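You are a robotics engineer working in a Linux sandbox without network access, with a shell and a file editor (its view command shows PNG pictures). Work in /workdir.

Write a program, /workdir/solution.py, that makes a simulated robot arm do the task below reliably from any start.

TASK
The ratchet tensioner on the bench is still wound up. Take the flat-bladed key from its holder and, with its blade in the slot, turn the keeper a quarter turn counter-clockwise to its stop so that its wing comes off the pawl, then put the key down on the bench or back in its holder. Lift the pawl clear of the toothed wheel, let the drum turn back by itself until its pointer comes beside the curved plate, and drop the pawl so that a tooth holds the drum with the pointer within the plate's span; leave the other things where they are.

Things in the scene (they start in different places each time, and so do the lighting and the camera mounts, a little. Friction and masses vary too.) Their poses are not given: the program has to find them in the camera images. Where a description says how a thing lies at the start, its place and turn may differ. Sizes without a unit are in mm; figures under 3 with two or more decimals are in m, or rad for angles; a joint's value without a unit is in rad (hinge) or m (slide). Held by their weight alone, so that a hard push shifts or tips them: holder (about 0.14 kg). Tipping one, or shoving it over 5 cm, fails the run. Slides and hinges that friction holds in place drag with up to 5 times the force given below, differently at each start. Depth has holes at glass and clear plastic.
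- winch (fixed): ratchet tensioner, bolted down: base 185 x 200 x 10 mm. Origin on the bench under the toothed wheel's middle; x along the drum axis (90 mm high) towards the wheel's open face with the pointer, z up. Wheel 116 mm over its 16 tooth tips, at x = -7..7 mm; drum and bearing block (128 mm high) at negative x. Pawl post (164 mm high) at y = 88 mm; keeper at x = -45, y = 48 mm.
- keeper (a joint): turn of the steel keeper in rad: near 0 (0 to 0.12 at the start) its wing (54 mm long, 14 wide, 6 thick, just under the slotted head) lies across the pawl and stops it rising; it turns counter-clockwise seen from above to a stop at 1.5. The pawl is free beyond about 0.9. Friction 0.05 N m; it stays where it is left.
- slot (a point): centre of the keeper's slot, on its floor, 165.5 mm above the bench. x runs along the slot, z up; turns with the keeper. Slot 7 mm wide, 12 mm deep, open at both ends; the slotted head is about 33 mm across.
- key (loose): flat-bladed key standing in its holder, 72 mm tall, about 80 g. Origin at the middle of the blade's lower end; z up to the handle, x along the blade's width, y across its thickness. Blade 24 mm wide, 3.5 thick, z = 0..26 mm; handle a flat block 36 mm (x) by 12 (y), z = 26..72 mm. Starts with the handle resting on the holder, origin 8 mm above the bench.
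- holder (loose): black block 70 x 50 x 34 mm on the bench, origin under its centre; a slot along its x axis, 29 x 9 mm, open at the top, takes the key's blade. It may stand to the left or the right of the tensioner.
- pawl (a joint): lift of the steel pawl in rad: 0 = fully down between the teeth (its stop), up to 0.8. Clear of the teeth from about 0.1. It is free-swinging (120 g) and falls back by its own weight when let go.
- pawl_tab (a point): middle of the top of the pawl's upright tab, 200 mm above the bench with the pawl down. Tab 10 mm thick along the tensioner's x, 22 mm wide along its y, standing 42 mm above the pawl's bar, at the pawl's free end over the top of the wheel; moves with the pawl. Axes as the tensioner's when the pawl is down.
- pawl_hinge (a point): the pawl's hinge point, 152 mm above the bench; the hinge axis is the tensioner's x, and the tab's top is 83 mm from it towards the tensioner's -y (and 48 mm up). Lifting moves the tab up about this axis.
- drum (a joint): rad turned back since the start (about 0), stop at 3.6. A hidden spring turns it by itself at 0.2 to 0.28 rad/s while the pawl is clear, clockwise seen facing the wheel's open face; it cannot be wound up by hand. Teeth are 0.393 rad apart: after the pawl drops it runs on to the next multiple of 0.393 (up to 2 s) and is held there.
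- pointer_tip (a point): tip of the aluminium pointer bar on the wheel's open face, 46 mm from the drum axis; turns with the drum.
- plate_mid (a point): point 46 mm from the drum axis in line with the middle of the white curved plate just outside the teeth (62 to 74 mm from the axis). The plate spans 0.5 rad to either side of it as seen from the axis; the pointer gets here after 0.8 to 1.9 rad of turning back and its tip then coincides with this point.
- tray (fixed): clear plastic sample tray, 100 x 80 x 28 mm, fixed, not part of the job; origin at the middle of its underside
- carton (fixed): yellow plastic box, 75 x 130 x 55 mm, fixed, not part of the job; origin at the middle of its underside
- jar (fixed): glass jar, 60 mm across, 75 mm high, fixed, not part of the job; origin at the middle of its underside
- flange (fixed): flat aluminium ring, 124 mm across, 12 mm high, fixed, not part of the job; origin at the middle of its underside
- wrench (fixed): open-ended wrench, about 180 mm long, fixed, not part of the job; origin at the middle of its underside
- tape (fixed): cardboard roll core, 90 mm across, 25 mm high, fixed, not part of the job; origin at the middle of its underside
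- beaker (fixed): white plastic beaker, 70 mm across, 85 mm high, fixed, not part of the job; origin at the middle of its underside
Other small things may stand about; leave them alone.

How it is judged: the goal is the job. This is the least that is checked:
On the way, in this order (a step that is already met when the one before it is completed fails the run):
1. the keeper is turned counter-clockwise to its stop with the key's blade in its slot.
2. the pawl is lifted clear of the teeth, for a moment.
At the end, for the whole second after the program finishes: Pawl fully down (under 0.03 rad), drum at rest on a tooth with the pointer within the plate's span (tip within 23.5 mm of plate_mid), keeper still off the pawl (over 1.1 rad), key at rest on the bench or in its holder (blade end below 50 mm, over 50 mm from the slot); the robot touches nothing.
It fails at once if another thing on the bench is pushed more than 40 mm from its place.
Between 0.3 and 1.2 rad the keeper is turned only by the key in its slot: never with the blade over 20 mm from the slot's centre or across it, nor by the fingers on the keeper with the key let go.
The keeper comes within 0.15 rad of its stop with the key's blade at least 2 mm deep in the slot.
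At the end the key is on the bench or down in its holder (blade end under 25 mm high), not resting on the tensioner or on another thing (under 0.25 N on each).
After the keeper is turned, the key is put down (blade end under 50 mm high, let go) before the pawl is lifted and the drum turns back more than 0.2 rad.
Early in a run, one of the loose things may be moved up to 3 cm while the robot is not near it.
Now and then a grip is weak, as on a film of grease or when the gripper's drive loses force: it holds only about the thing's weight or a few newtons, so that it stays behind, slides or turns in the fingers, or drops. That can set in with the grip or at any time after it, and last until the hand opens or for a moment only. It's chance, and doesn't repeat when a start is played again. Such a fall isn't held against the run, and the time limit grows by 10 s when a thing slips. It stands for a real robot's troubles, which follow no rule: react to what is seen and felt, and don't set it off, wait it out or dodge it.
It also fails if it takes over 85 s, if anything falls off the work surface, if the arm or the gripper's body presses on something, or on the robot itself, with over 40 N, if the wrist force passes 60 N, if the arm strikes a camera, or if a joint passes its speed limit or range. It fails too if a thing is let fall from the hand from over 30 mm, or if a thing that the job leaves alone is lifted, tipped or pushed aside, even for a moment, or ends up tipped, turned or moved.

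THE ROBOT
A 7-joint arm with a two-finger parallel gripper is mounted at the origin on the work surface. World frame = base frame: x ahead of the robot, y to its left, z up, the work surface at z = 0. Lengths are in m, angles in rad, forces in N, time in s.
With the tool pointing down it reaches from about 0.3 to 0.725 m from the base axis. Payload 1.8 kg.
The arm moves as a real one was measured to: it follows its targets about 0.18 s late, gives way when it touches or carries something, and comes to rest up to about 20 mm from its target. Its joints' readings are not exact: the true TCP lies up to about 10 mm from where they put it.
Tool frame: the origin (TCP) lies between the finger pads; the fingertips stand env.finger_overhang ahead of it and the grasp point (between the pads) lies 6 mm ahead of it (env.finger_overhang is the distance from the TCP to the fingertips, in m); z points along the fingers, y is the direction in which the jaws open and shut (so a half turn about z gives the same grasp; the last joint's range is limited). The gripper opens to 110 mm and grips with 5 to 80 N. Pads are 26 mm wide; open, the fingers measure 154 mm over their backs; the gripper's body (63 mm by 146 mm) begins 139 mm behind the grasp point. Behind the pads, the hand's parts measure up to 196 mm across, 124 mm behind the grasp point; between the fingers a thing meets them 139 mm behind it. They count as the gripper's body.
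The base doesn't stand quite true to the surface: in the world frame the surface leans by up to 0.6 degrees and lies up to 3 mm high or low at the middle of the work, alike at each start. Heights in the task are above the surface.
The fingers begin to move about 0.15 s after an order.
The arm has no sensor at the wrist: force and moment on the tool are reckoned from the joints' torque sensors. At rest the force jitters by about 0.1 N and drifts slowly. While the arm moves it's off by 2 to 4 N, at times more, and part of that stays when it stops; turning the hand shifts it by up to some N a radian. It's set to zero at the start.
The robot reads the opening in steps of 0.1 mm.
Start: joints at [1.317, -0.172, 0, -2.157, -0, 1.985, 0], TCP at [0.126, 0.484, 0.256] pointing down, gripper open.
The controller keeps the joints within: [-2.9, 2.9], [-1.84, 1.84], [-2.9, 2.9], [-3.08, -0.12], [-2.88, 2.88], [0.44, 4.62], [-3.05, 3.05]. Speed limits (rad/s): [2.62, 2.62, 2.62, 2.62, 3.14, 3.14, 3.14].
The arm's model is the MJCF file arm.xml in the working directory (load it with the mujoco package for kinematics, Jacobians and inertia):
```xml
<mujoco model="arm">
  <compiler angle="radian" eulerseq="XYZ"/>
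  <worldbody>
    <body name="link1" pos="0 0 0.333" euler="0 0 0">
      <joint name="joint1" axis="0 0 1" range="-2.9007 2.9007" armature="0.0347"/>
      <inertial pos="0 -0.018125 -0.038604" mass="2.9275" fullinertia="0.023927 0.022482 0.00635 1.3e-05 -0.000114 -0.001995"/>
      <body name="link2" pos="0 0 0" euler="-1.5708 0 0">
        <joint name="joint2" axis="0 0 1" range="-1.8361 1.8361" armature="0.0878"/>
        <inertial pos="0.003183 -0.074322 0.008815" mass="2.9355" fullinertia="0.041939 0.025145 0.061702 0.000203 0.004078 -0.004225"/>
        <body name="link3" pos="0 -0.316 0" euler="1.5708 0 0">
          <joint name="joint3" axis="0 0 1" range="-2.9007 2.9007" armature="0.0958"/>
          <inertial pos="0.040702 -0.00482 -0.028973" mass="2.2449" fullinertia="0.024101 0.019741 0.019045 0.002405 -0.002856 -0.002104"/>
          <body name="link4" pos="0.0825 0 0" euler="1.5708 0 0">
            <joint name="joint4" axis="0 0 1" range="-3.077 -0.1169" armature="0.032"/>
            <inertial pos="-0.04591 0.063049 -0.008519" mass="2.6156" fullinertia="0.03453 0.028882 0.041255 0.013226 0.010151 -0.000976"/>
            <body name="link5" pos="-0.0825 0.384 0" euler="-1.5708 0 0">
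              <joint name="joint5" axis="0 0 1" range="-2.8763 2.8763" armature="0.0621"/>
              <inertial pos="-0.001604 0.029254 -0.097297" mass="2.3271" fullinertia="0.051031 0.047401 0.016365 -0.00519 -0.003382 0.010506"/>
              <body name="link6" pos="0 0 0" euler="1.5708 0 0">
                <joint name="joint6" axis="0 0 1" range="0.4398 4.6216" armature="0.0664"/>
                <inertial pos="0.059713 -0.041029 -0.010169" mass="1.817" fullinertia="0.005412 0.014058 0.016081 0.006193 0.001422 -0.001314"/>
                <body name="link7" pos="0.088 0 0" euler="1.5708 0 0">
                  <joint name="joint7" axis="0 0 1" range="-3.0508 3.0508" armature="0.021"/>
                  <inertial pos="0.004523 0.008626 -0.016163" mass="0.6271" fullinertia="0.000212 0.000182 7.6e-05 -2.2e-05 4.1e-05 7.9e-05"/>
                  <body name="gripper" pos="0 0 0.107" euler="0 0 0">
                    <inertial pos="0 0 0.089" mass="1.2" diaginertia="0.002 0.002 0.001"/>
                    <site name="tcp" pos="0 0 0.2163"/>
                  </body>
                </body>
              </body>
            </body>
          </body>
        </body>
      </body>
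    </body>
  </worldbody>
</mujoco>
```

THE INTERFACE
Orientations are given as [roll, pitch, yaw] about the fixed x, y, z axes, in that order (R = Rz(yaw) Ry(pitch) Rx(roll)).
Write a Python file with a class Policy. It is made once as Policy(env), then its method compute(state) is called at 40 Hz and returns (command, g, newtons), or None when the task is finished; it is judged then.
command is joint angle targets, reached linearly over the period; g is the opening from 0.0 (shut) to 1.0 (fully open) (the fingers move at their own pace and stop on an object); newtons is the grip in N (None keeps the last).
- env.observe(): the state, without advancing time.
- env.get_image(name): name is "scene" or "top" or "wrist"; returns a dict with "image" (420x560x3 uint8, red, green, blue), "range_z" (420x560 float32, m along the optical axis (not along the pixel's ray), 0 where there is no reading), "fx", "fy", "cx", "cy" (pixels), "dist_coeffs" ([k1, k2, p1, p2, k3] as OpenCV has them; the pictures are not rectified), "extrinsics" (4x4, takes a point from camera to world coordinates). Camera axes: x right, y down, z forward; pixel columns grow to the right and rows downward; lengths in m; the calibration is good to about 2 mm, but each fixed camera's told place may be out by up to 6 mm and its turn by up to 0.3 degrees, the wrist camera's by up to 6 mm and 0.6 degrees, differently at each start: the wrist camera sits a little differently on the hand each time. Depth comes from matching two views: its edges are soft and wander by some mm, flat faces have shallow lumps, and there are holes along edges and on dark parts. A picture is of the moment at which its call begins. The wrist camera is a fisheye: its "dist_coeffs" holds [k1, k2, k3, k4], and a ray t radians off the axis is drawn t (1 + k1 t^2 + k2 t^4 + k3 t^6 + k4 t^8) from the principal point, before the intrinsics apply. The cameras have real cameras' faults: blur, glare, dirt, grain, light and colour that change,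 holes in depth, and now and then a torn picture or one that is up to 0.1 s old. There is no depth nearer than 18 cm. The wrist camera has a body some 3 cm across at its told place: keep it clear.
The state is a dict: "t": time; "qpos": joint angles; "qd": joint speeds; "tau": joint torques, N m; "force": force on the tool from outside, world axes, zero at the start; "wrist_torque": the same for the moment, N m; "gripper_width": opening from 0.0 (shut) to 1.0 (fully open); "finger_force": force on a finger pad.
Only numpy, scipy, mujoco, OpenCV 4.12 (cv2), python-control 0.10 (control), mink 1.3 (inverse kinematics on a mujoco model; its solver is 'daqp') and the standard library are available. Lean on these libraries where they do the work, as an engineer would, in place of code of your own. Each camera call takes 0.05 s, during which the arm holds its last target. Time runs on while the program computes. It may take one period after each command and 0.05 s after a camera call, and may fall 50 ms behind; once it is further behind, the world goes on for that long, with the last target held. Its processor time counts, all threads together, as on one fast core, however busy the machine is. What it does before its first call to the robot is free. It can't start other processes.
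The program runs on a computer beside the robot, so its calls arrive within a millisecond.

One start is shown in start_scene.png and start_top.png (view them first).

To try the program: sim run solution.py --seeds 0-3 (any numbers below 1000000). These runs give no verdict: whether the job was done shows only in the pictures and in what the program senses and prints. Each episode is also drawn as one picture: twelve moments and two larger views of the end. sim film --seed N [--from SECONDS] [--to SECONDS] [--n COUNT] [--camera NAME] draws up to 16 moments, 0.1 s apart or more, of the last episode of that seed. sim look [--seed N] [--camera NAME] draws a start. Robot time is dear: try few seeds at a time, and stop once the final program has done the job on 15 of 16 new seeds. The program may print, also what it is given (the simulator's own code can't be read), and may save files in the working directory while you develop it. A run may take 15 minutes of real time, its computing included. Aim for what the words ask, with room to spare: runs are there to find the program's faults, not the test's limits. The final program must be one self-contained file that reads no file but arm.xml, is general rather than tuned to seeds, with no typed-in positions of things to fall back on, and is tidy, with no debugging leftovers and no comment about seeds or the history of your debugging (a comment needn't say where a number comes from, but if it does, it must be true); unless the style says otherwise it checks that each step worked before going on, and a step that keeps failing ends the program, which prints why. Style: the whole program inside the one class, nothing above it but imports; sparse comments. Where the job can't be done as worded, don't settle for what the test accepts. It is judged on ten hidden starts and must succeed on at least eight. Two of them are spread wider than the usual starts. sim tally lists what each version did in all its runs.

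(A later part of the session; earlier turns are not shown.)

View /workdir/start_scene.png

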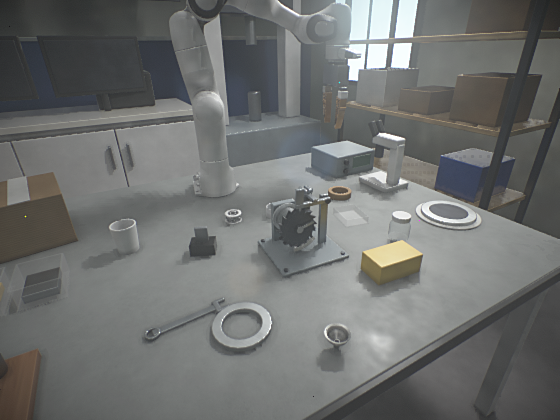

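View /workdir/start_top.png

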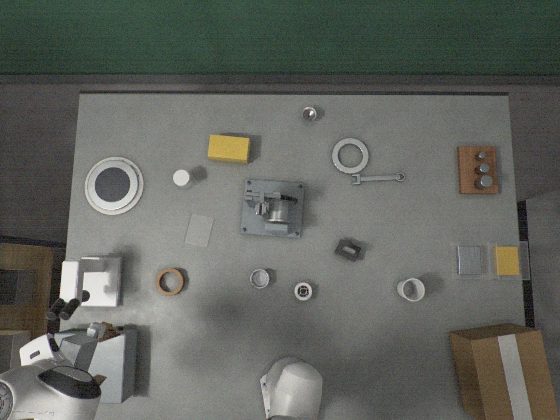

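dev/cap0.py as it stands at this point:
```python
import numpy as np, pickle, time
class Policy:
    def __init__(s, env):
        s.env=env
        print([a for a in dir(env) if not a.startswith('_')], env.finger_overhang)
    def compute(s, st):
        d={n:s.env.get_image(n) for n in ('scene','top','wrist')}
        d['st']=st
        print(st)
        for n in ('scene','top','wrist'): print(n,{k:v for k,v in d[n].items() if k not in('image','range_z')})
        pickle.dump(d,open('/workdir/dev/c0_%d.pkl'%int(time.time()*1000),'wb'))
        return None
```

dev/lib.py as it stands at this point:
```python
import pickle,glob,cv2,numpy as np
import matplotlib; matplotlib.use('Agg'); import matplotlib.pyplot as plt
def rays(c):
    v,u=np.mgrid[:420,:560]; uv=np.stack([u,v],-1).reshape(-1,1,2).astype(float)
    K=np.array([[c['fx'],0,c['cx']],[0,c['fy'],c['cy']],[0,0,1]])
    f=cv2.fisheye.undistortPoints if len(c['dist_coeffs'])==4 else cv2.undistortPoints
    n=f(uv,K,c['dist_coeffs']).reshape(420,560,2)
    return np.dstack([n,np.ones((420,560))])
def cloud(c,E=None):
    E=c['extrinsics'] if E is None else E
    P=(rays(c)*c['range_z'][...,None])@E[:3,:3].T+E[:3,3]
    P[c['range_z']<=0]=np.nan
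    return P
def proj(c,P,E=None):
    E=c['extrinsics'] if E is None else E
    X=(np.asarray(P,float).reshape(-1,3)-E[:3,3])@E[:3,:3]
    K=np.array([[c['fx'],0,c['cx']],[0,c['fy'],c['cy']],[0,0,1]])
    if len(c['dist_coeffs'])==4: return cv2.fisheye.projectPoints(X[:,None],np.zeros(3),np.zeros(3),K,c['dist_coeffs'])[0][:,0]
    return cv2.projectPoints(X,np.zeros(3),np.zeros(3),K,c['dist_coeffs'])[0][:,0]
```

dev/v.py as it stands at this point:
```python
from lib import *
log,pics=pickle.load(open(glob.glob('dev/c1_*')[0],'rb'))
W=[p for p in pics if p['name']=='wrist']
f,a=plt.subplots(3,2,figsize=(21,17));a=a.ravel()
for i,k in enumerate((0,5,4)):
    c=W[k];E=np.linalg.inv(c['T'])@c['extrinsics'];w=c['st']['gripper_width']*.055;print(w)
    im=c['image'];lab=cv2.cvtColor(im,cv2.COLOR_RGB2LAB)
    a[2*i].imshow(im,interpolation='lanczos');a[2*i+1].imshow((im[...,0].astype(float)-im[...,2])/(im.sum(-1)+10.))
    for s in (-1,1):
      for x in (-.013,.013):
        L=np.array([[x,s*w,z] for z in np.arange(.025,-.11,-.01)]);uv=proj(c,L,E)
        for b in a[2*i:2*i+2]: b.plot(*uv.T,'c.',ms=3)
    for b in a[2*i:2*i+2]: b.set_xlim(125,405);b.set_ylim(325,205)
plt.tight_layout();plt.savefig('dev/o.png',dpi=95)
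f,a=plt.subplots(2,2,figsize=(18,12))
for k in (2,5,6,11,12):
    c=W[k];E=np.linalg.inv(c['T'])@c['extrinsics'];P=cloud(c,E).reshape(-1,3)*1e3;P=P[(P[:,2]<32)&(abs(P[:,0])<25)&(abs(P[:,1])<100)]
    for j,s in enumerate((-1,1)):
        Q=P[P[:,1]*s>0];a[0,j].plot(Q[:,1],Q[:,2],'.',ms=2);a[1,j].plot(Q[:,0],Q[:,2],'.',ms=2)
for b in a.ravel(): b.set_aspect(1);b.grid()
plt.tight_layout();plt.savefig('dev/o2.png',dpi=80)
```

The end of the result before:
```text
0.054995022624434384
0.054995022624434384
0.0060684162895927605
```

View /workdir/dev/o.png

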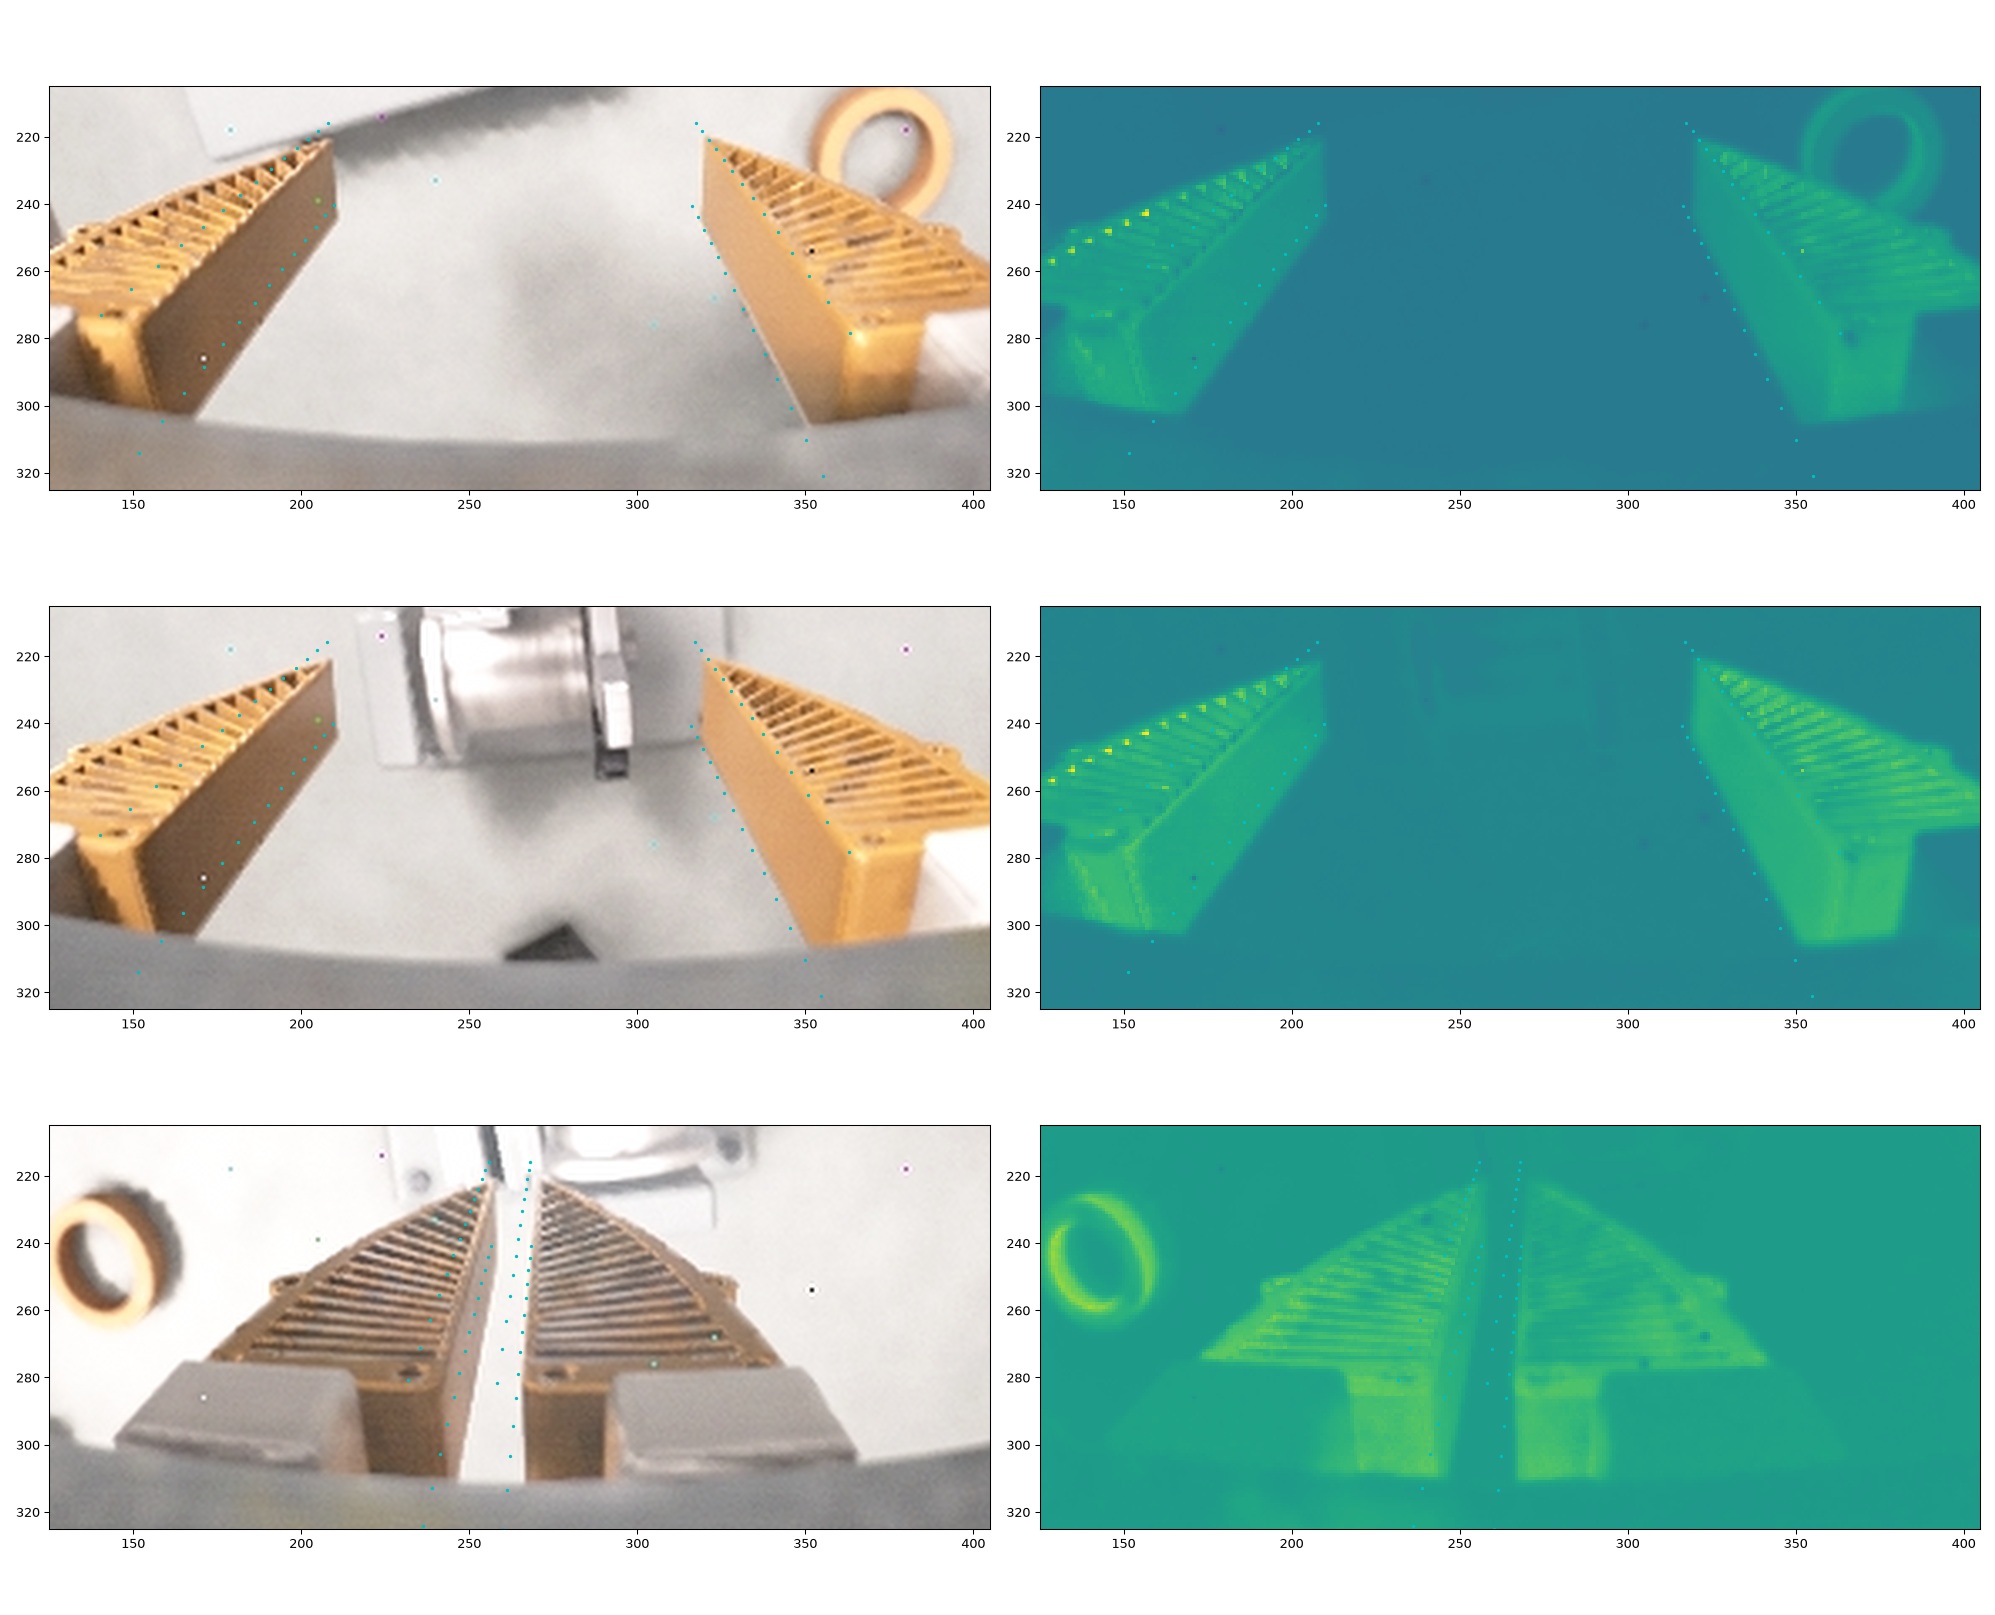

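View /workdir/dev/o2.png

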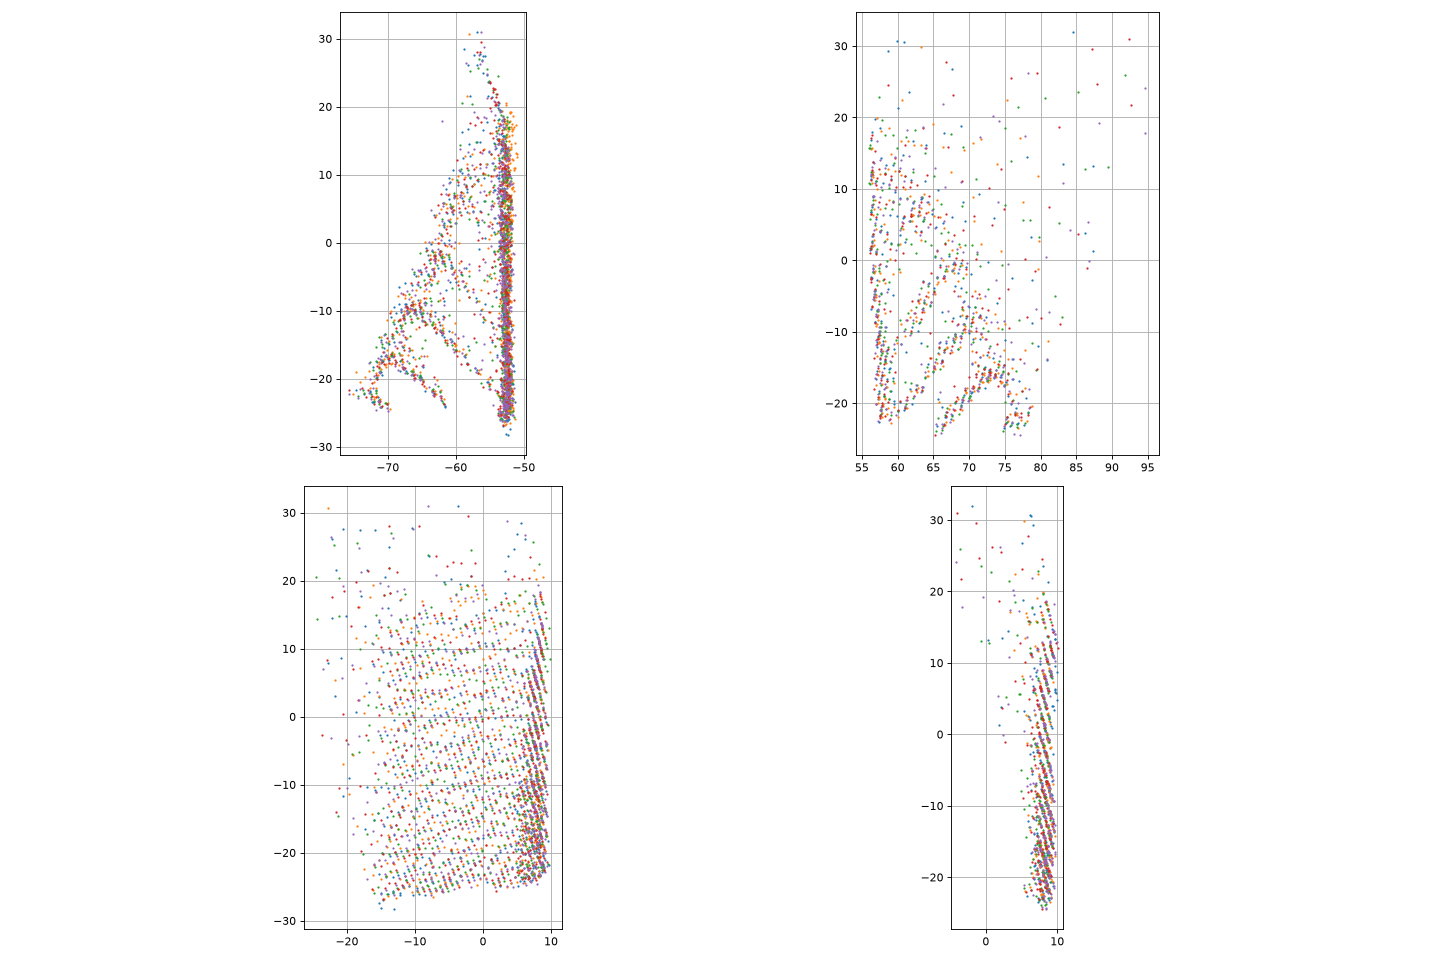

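```bash
cd /workdir; rm dev/c0_*; cat > dev/cap0.py <<'E'
import numpy as np, pickle, time
class Policy:
    def __init__(s, env): s.env=env
    def compute(s, st):
        L=[dict(s.env.get_image(n),name=n,st=st) for n in ('top','top','wrist','wrist','wrist','scene','scene','scene','scene')]
        pickle.dump(L,open('/workdir/dev/c0_%d.pkl'%int(L[0]['extrinsics'][0,3]*1e7),'wb'));print(int(L[0]['extrinsics'][0,3]*1e7))
        return None
E
sim run dev/cap0.py --seeds 0-11 | grep -v peaks | paste - - - ; ls dev
```

```text
seed 0: ran (1.75 s)	  printed:	    3647421
seed 1: ran (1.75 s)	  printed:	    3474269
seed 2: ran (1.75 s)	  printed:	    3589041
seed 3: ran (1.75 s)	  printed:	    3719411
seed 4: ran (1.75 s)	  printed:	    3485133
seed 5: ran (1.75 s)	  printed:	    3572994
seed 6: ran (1.75 s)	  printed:	    3844862
seed 7: ran (1.75 s)	  printed:	    3440790
seed 8: ran (1.75 s)	  printed:	    3793415
seed 9: ran (1.75 s)	  printed:	    3578347
seed 10: ran (1.75 s)	  printed:	    3843247
seed 11: ran (1.75 s)	  printed:	    3544833
12 run		
armsim.py
c0_3440790.pkl
c0_3474269.pkl
c0_3485133.pkl
c0_3544833.pkl
c0_3572994.pkl
c0_3578347.pkl
c0_3589041.pkl
c0_3647421.pkl
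c0_3719411.pkl
c0_3793415.pkl
c0_3843247.pkl
c0_3844862.pkl
c1_1799217312315.pkl
cap0.py
cap1.py
id.py
lib.py
m.py
o.png
o2.png
tune.py
v.py
```

```bash
cd /workdir/dev; i=0; for n in 3647421 3474269 3589041 3719411 3485133 3572994 3844862 3440790 3793415 3578347 3843247 3544833; do mv c0_$n.pkl s$i.pkl; i=$((i+1)); done; cd ..
cat > dev/v.py <<'E'
from lib import *
A=[];B=[]
for s in range(12):
    L=pickle.load(open(f'dev/s{s}.pkl','rb'));P=cloud(L[0]);m=(P[...,2]>.11)&(P[...,0]>.35)&(P[...,0]<.75)&(abs(P[...,1])<.25)
    w=np.median(P[m],0);u,v=proj(L[5],[w[0]+.03,w[1],.1])[0].astype(int)
    im=np.mean([c['image'] for c in L[5:]],0).astype(np.uint8)
    A.append(cv2.resize(im[v-45:v+45,u-45:u+45,::-1],None,fx=5,fy=5,interpolation=cv2.INTER_CUBIC))
    B.append(cv2.resize(L[2]['image'][200:320,140:390,::-1],None,fx=2.4,fy=2.4,interpolation=cv2.INTER_CUBIC))
cv2.imwrite('dev/o.png',np.vstack([np.hstack(A[i:i+4]) for i in (0,4,8)]))
cv2.imwrite('dev/o2.png',np.vstack([np.hstack(B[i:i+3]) for i in (0,3,6,9)]))
E
python dev/v.py
```

View /workdir/dev/o.png

View /workdir/dev/o2.png

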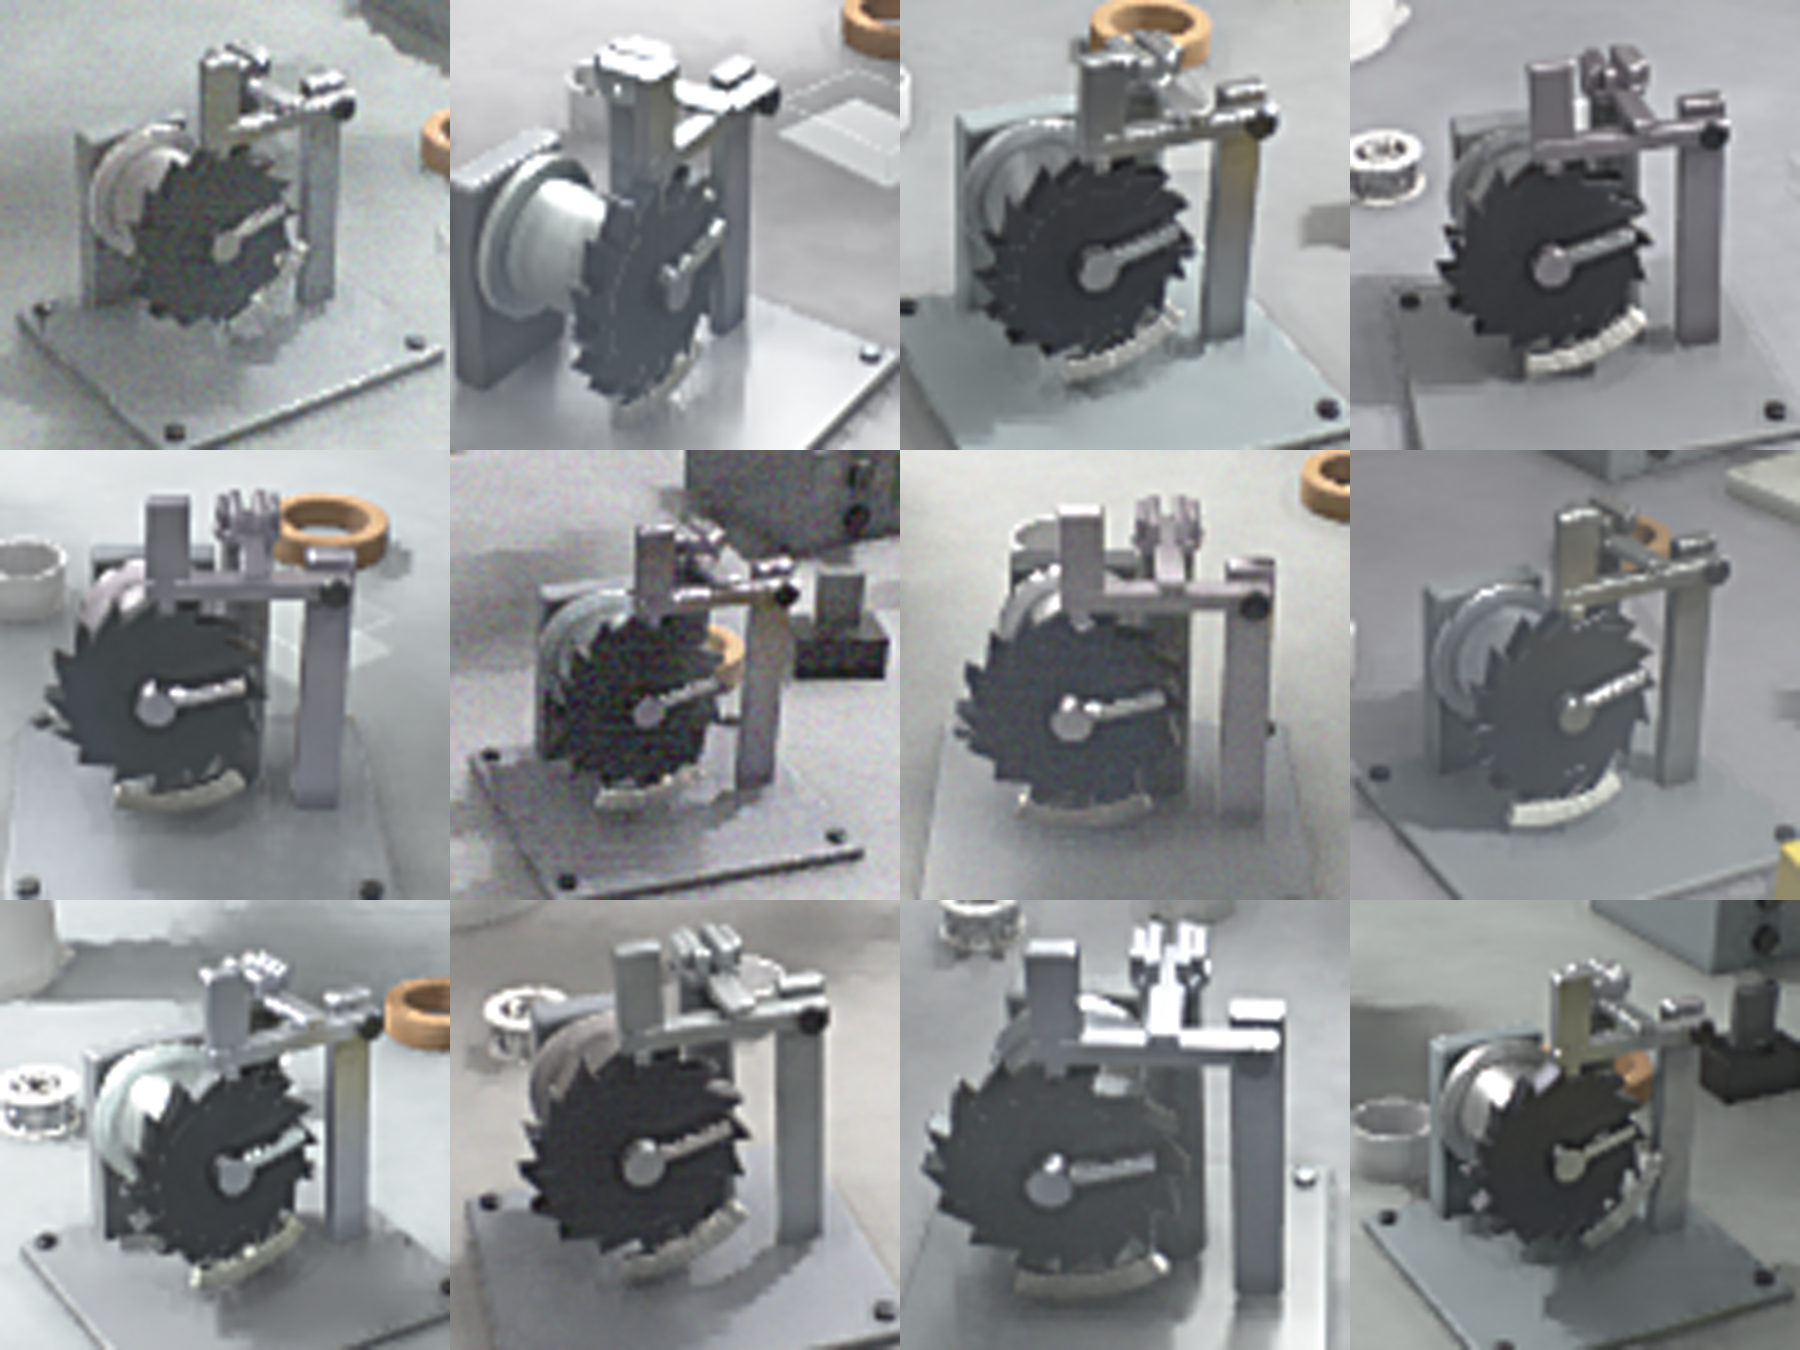

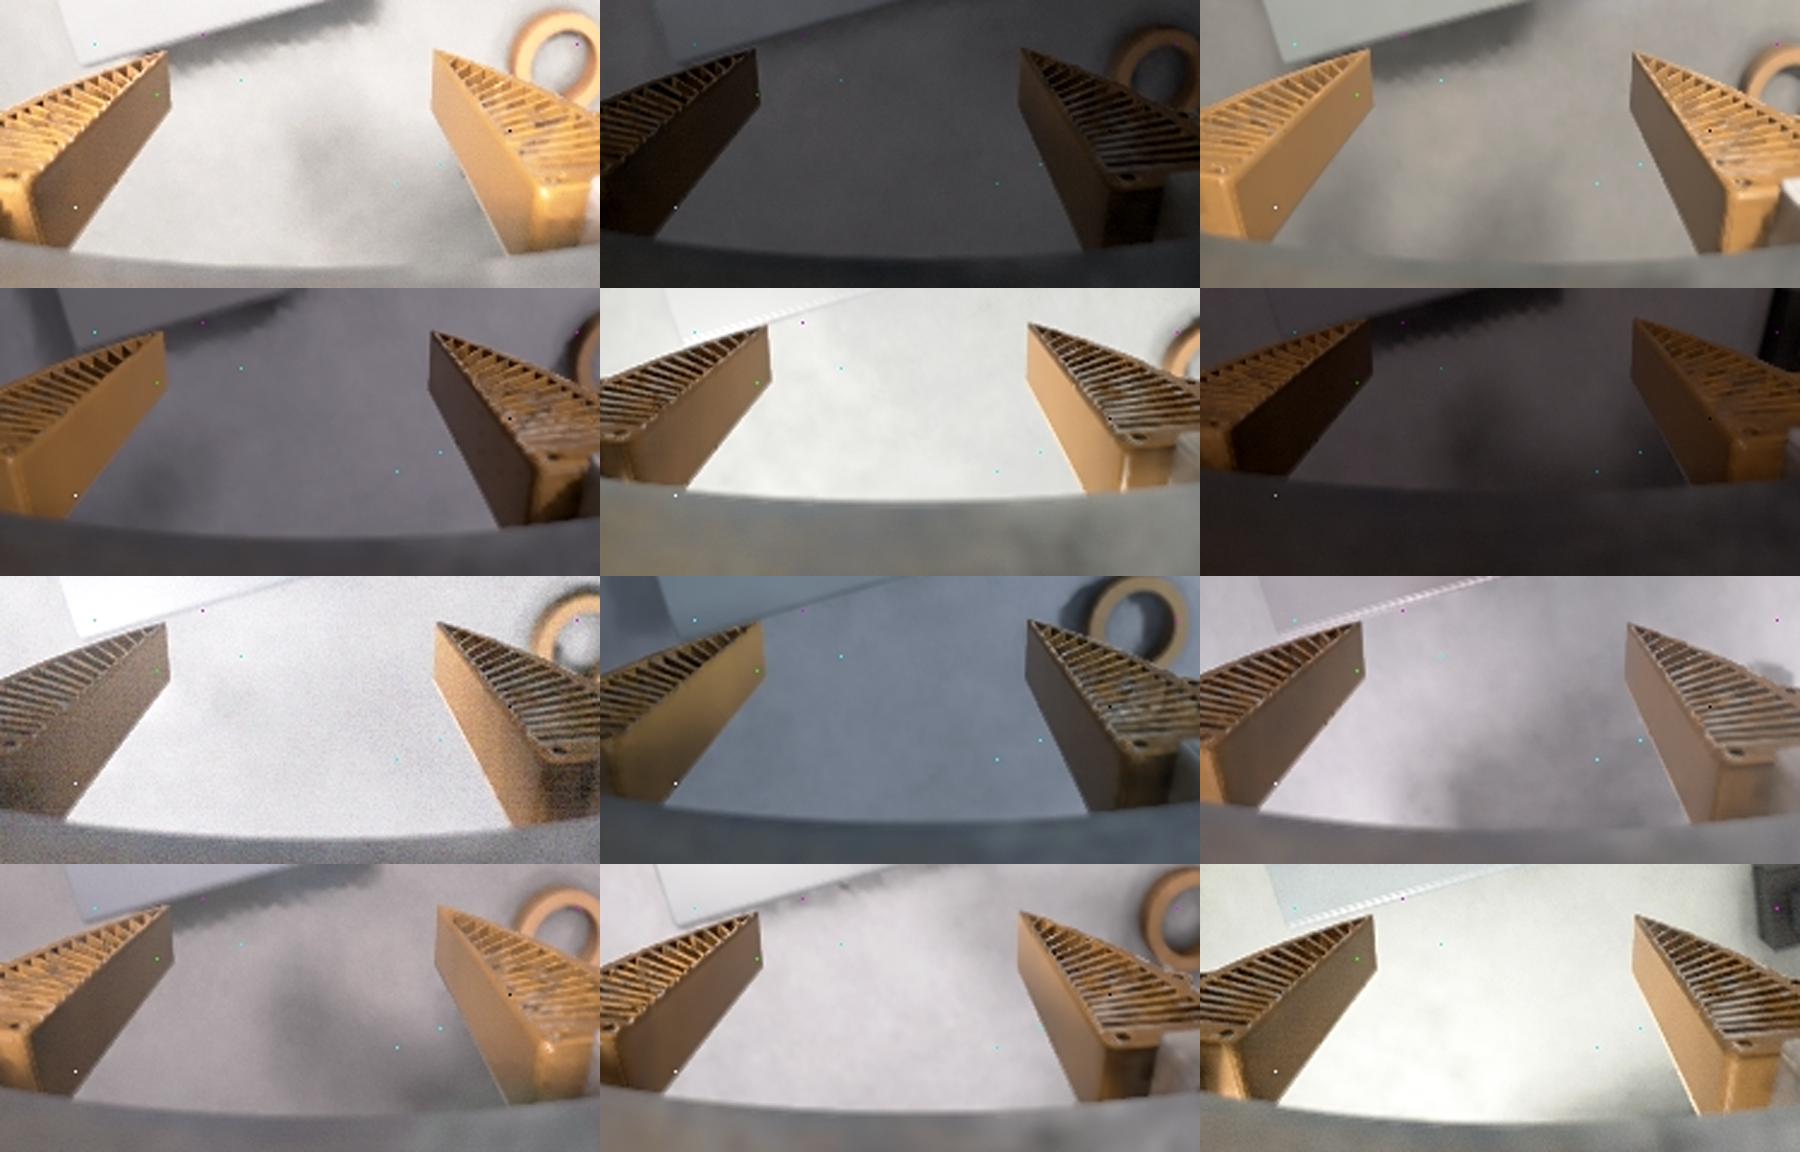

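```bash
cd /workdir; cat > dev/per.py <<'E'
from types import SimpleNamespace

import cv2
import numpy as np
from scipy import ndimage
from scipy.optimize import least_squares
from scipy.spatial.transform import Rotation


class Per:
    # Parts: (x0, x1, y0, y1, z0, z1) in mm, the axis it is round about, the joint that moves it.
    WINCH = [
        ((-110, 75, -78, 122, 0, 10), None, None),
        ((-7, 7, -54, 54, 36, 144), 0, None),
        ((-66, -7, -30, 30, 60, 120), 0, None),
        ((-72, -66, -42, 42, 48, 132), 0, None),
        ((-100, -80, -34, 34, 10, 128), None, None),
        ((-22, -10, 77, 99, 10, 164), None, None),
        ((-56, -34, 37, 59, 10, 159.5), 2, None),
        ((-5, 5, -6, 98, 146, 158), None, 'pawl'),
        ((-5, 5, -6, 16, 158, 200), None, 'pawl'),
        ((-45, 9, 41, 55, 159.5, 165.5), None, 'keeper'),
        ((-61, -29, 32, 64, 159.5, 165.5), 2, 'keeper'),
        ((-61, -29, 51.5, 56, 165.5, 177.5), None, 'keeper'),
        ((-61, -29, 40, 44.5, 165.5, 177.5), None, 'keeper'),
        ((-57, -33, 56, 63, 165.5, 177.5), None, 'keeper'),
        ((-57, -33, 33, 40, 165.5, 177.5), None, 'keeper'),
    ]
    KEY = [((-18, 18, -6, 6, 26, 72), None, None), ((-12, 12, -1.75, 1.75, 0, 26), None, None)]
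    HOLDER = [((-35, 35, -25, 25, 0, 34), None, None)]
    SLOT = np.array([-0.045, 0.048, 0.1655])
    HINGE = np.array([0.0, 0.088, 0.152])
    CELL = 0.004

    def __init__(self, env):
        self.env = env
        self.rays = {}
        self.mount = np.eye(4)

    @staticmethod
    def frame(pos=(0, 0, 0), turn=(0, 0, 0), about=(0, 0, 0)):
        T = np.eye(4)
        T[:3, :3] = cv2.Rodrigues(np.array(turn, float))[0]
        T[:3, 3] = np.add(pos, about) - T[:3, :3] @ about
        return T

    @staticmethod
    def apply(T, points):
        return points @ T[:3, :3].T + T[:3, 3]

    @staticmethod
    def heading(T):
        return np.arctan2(T[1, 0], T[0, 0])

    def shoot(self, name, count=1):
        pics = [self.env.get_image(name) for _ in range(count)]
        pic = pics[-1]
        K = np.array([[pic['fx'], 0, pic['cx']], [0, pic['fy'], pic['cy']], [0, 0, 1]])
        lens = np.asarray(pic['dist_coeffs'], float)
        if name not in self.rays:
            v, u = np.indices(pic['range_z'].shape, dtype=float)
            undistort = cv2.fisheye.undistortPoints if name == 'wrist' else cv2.undistortPoints
            xy = undistort(np.dstack([u, v]).reshape(-1, 1, 2), K, lens).reshape(*u.shape, 2)
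            self.rays[name] = np.dstack([xy, np.ones_like(u)]).astype(np.float32)
        ranges = np.array([p['range_z'] for p in pics])
        hits = (ranges > 0).sum(0)
        depth = np.where(2 * hits > count, ranges.sum(0) / np.maximum(hits, 1), np.nan).astype(np.float32)
        pose = pic['extrinsics'] @ self.mount if name == 'wrist' else pic['extrinsics']
        image = np.mean([p['image'] for p in pics], 0, dtype=np.float32)
        return SimpleNamespace(name=name, K=K, lens=lens, pose=pose, image=image, depth=depth,
                               cloud=self.apply(pose.astype(np.float32), self.rays[name] * depth[..., None]))

    def project(self, view, points):
        local = self.apply(np.linalg.inv(view.pose), points).reshape(-1, 1, 3)
        draw = cv2.fisheye.projectPoints if view.name == 'wrist' else cv2.projectPoints
        return draw(local, np.zeros(3), np.zeros(3), view.K, view.lens)[0].reshape(*points.shape[:-1], 2)

    @staticmethod
    def sample(image, uv):
        uv = uv.astype(np.float32)
        flat = uv.reshape(len(uv), -1, 2)
        return cv2.remap(image, flat, None, cv2.INTER_LINEAR).reshape(uv.shape[:-1] + image.shape[2:])

    def joint_frames(self, keeper=0.0, pawl=0.0):
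        return {None: np.eye(4), 'keeper': self.frame(turn=(0, 0, keeper), about=self.SLOT),
                'pawl': self.frame(turn=(-pawl, 0, 0), about=self.HINGE)}

    def distance(self, parts, frames, points):
        """Signed distance from world points to the parts."""
        local = {j: self.apply(np.linalg.inv(frames[j]), points).T.copy() for j in {p[2] for p in parts}}
        best = np.inf
        for box, axis, joint in parts:
            lo, hi = np.reshape(box, (3, 2)).T[..., None] / 1000
            d, half = np.abs(local[joint] - (lo + hi) / 2), (hi - lo) / 2
            if axis is None:
                d -= half
            else:
                d = np.array([d[axis] - half[axis], np.hypot(d[axis - 1], d[axis - 2]) - half[axis - 1]])
            best = np.minimum(best, np.sqrt((np.maximum(d, 0) ** 2).sum(0)) + np.minimum(d.max(0), 0))
        return best

    def bench(self, view, centre, radius):
        """Frame on the bench under centre, z along the bench's normal."""
        P = view.cloud[::3, ::3].reshape(-1, 3).astype(float)
        P = P[(np.hypot(*(P[:, :2] - centre[:2]).T) < radius) & (np.abs(P[:, 2]) < 0.03)]
        A = np.c_[P[:, :2] - centre[:2], np.ones(len(P))]
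        plane = np.array([0, 0, np.median(P[:, 2])])
        for band in (0.012, 0.008, 0.005, 0.004, 0.003):
            near = np.abs(P[:, 2] - A @ plane) < band
            plane = np.linalg.lstsq(A[near], P[near, 2], rcond=None)[0]
        return self.frame((*centre[:2], plane[2]), (plane[1], -plane[0], 0))

    def relief(self, parts, reach, yaws):
        """Height maps of the parts seen from above, one for each yaw."""
        n = round(reach / self.CELL)
        xy, z = np.arange(-n, n + 1) * self.CELL, np.arange(0, 0.204, 0.002)
        grid = np.stack(np.meshgrid(xy, xy, z, indexing='ij'), -1)
        solid = self.distance(parts, self.joint_frames(), grid.reshape(-1, 3)).reshape(grid.shape[:3]) <= 0
        height = (solid * z).max(-1).astype(np.float32)
        return [(yaw, ndimage.rotate(height, np.degrees(yaw), reshape=False, order=1)) for yaw in yaws]

    def chart(self, view, bench, reach):
        """Height and brightness maps of the bench around a frame."""
        n = round(reach / self.CELL)
        P = self.apply(np.linalg.inv(bench), view.cloud.reshape(-1, 3))
        ok = (np.abs(P[:, 0]) < n * self.CELL) & (np.abs(P[:, 1]) < n * self.CELL) & (np.abs(P[:, 2] - 0.095) < 0.12)
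        P, grey = P[ok], view.image.reshape(-1, 3)[ok].mean(1)
        order = np.argsort(P[:, 2])
        i, j = (np.round(P[order, :2] / self.CELL).astype(int) + n).T
        height, light = np.full((2, 2 * n + 1, 2 * n + 1), np.nan, np.float32)
        height[i, j], light[i, j] = P[order, 2], grey[order]
        return height, light

    def match(self, height, reliefs):
        """For each cell: the share of the best relief that the height map explains, and its yaw."""
        seen, h = np.isfinite(height).astype(np.float32), np.nan_to_num(height)
        scores = []
        for _, relief in reliefs:
            weight = ndimage.maximum_filter(relief > 0.002, 7).astype(np.float32)
            model = cv2.filter2D(seen, -1, relief ** 2, borderType=cv2.BORDER_CONSTANT)
            cross = cv2.filter2D(h, -1, relief, borderType=cv2.BORDER_CONSTANT)
            found = cv2.filter2D(h * h, -1, weight, borderType=cv2.BORDER_CONSTANT)
            scores.append((2 * cross - found) / (model + 0.1 * (relief ** 2).sum()))
        scores = np.array(scores)
        return scores.max(0), np.array([yaw for yaw, _ in reliefs])[scores.argmax(0)]

    def peak(self, bench, score, yaw):
        cell = np.unravel_index(score.argmax(), score.shape)
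        xy = (np.array(cell) - len(score) // 2) * self.CELL
        return bench @ self.frame((*xy, 0), (0, 0, yaw[cell])), score[cell]

    def fit_depth(self, view, parts, place, spread, reach, noise=0.001, start=None):
        """Fit parameters p, each about 0 +- spread, so that the parts at place(p) meet the depth points."""
        p = np.zeros(len(spread)) if start is None else start
        origin = place(p)[None]
        u, v = self.project(view, origin[:3, 3] + [0, 0, 0.05]).astype(int)
        window = np.s_[max(v - 130, 0):v + 130, max(u - 130, 0):u + 130]
        depth = view.depth[window]
        bend = np.abs(cv2.Sobel(depth, -1, 1, 0)) + np.abs(cv2.Sobel(depth, -1, 0, 1))
        P = view.cloud[window][bend < 8 * 6 * depth / view.K[0, 0]].astype(float)
        box = np.array([part[0] for part in parts]) / 1000
        L = self.apply(np.linalg.inv(origin), P)
        P = P[((L > box[:, ::2].min(0) - reach) & (L < box[:, 1::2].max(0) + reach)).all(1)]
        return p, P
E
cat > dev/t1.py <<'E'
from lib import *
from per import *
import time
class Env:
    def __init__(s,L): s.L=list(L)
    def get_image(s,n):
        i=[k for k,c in enumerate(s.L) if c['name']==n][0];return s.L.pop(i)
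if __name__=='__main__':
  p=Per(None);t=time.time()
  RW=p.relief(p.WINCH,.168,np.arange(0,6.28,.13));RK=p.relief(p.HOLDER+[((-18,18,-6,6,34,80),None,None)],.06,np.arange(0,3.14,.17));print(time.time()-t)
  f,a=plt.subplots(4,6,figsize=(21,14));a=a.ravel()
  for s in range(12):
    p.env=Env(pickle.load(open(f'dev/s{s}.pkl','rb')));t=time.process_time()
    v=p.shoot('top',2);B=p.bench(v,np.array([.52,0,0]),.35);h,l=p.chart(v,B,.44)
    T,sc=p.peak(B,*p.match(h,RW));t1=time.process_time()
    ks,ky=p.match(h,RK)
    dark=np.nan_to_num(1-l/np.nanmedian(l));dark=cv2.blur(dark,(11,11))
    tot=np.clip(ks,0,1)*np.clip(dark,0,1);K,k1=p.peak(B,tot,ky)
    c=np.unravel_index(tot.argmax(),tot.shape);t2=tot.copy();t2[c[0]-15:c[0]+15,c[1]-15:c[1]+15]=0;k2=ks.copy();k2[c[0]-15:c[0]+15,c[1]-15:c[1]+15]=0
    print(s,np.round([*T[:3,3],p.heading(T),sc],3),np.round([*K[:2,3],p.heading(K),k1,t2.max(),ks[c],k2.max(),dark[c]],3),round(t1-t,2),round(time.process_time()-t1,2))
    a[2*s].imshow(h,vmin=0,vmax=.12,cmap='turbo');a[2*s+1].imshow(tot)
  plt.tight_layout();plt.savefig('dev/o.png',dpi=90)
E
python dev/t1.py
```

View /workdir/dev/o.png

```text
0.6874938011169434
0 [0.46  0.056 0.004 0.    0.771] [ 0.44  -0.192  2.04   0.277  0.05   0.817  0.581  0.339] 0.92 0.14
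1 [ 0.62  -0.04  -0.012  0.39   0.767] [ 0.568 -0.368  1.53   0.25   0.069  0.735  0.572  0.34 ] 0.87 0.14
2 [ 0.656  0.06   0.003 -0.173  0.749] [ 0.568 -0.188  1.19   0.307  0.072  0.815  0.644  0.377] 0.87 0.14
3 [ 0.544 -0.052 -0.007 -0.303  0.778] [ 0.408 -0.276  1.02   0.326  0.081  0.794  0.603  0.41 ] 0.88 0.14
4 [ 0.584  0.04  -0.009 -0.563  0.779] [ 0.416 -0.176  1.02   0.311  0.088  0.794  0.583  0.392] 0.89 0.15
5 [ 0.464  0.116 -0.003 -0.173  0.778] [0.332 0.356 1.53  0.14  0.066 0.548 0.557 0.256] 0.87 0.14
6 [ 0.58  -0.032 -0.003 -0.563  0.76 ] [0.64  0.268 1.19  0.339 0.098 0.794 0.518 0.427] 0.88 0.14
7 [ 0.572  0.108 -0.002 -0.173  0.778] [ 0.496 -0.184  1.87   0.364  0.102  0.81   0.589  0.45 ] 0.88 0.14
8 [ 0.536 -0.032 -0.001 -0.043  0.762] [0.5   0.208 1.36  0.334 0.126 0.805 0.505 0.415] 0.87 0.14
9 [ 0.568 -0.084 -0.004 -0.303  0.759] [0.584 0.252 1.7   0.269 0.086 0.722 0.569 0.373] 0.88 0.14
10 [ 0.64  -0.14  -0.001 -0.693  0.728] [ 0.448 -0.296  1.36   0.318  0.133  0.817  0.615  0.39 ] 0.8 0.11
11 [ 0.488  0.116 -0.001 -0.043  0.783] [0.32  0.392 1.53  0.298 0.095 0.823 0.601 0.361] 0.79 0.12
```

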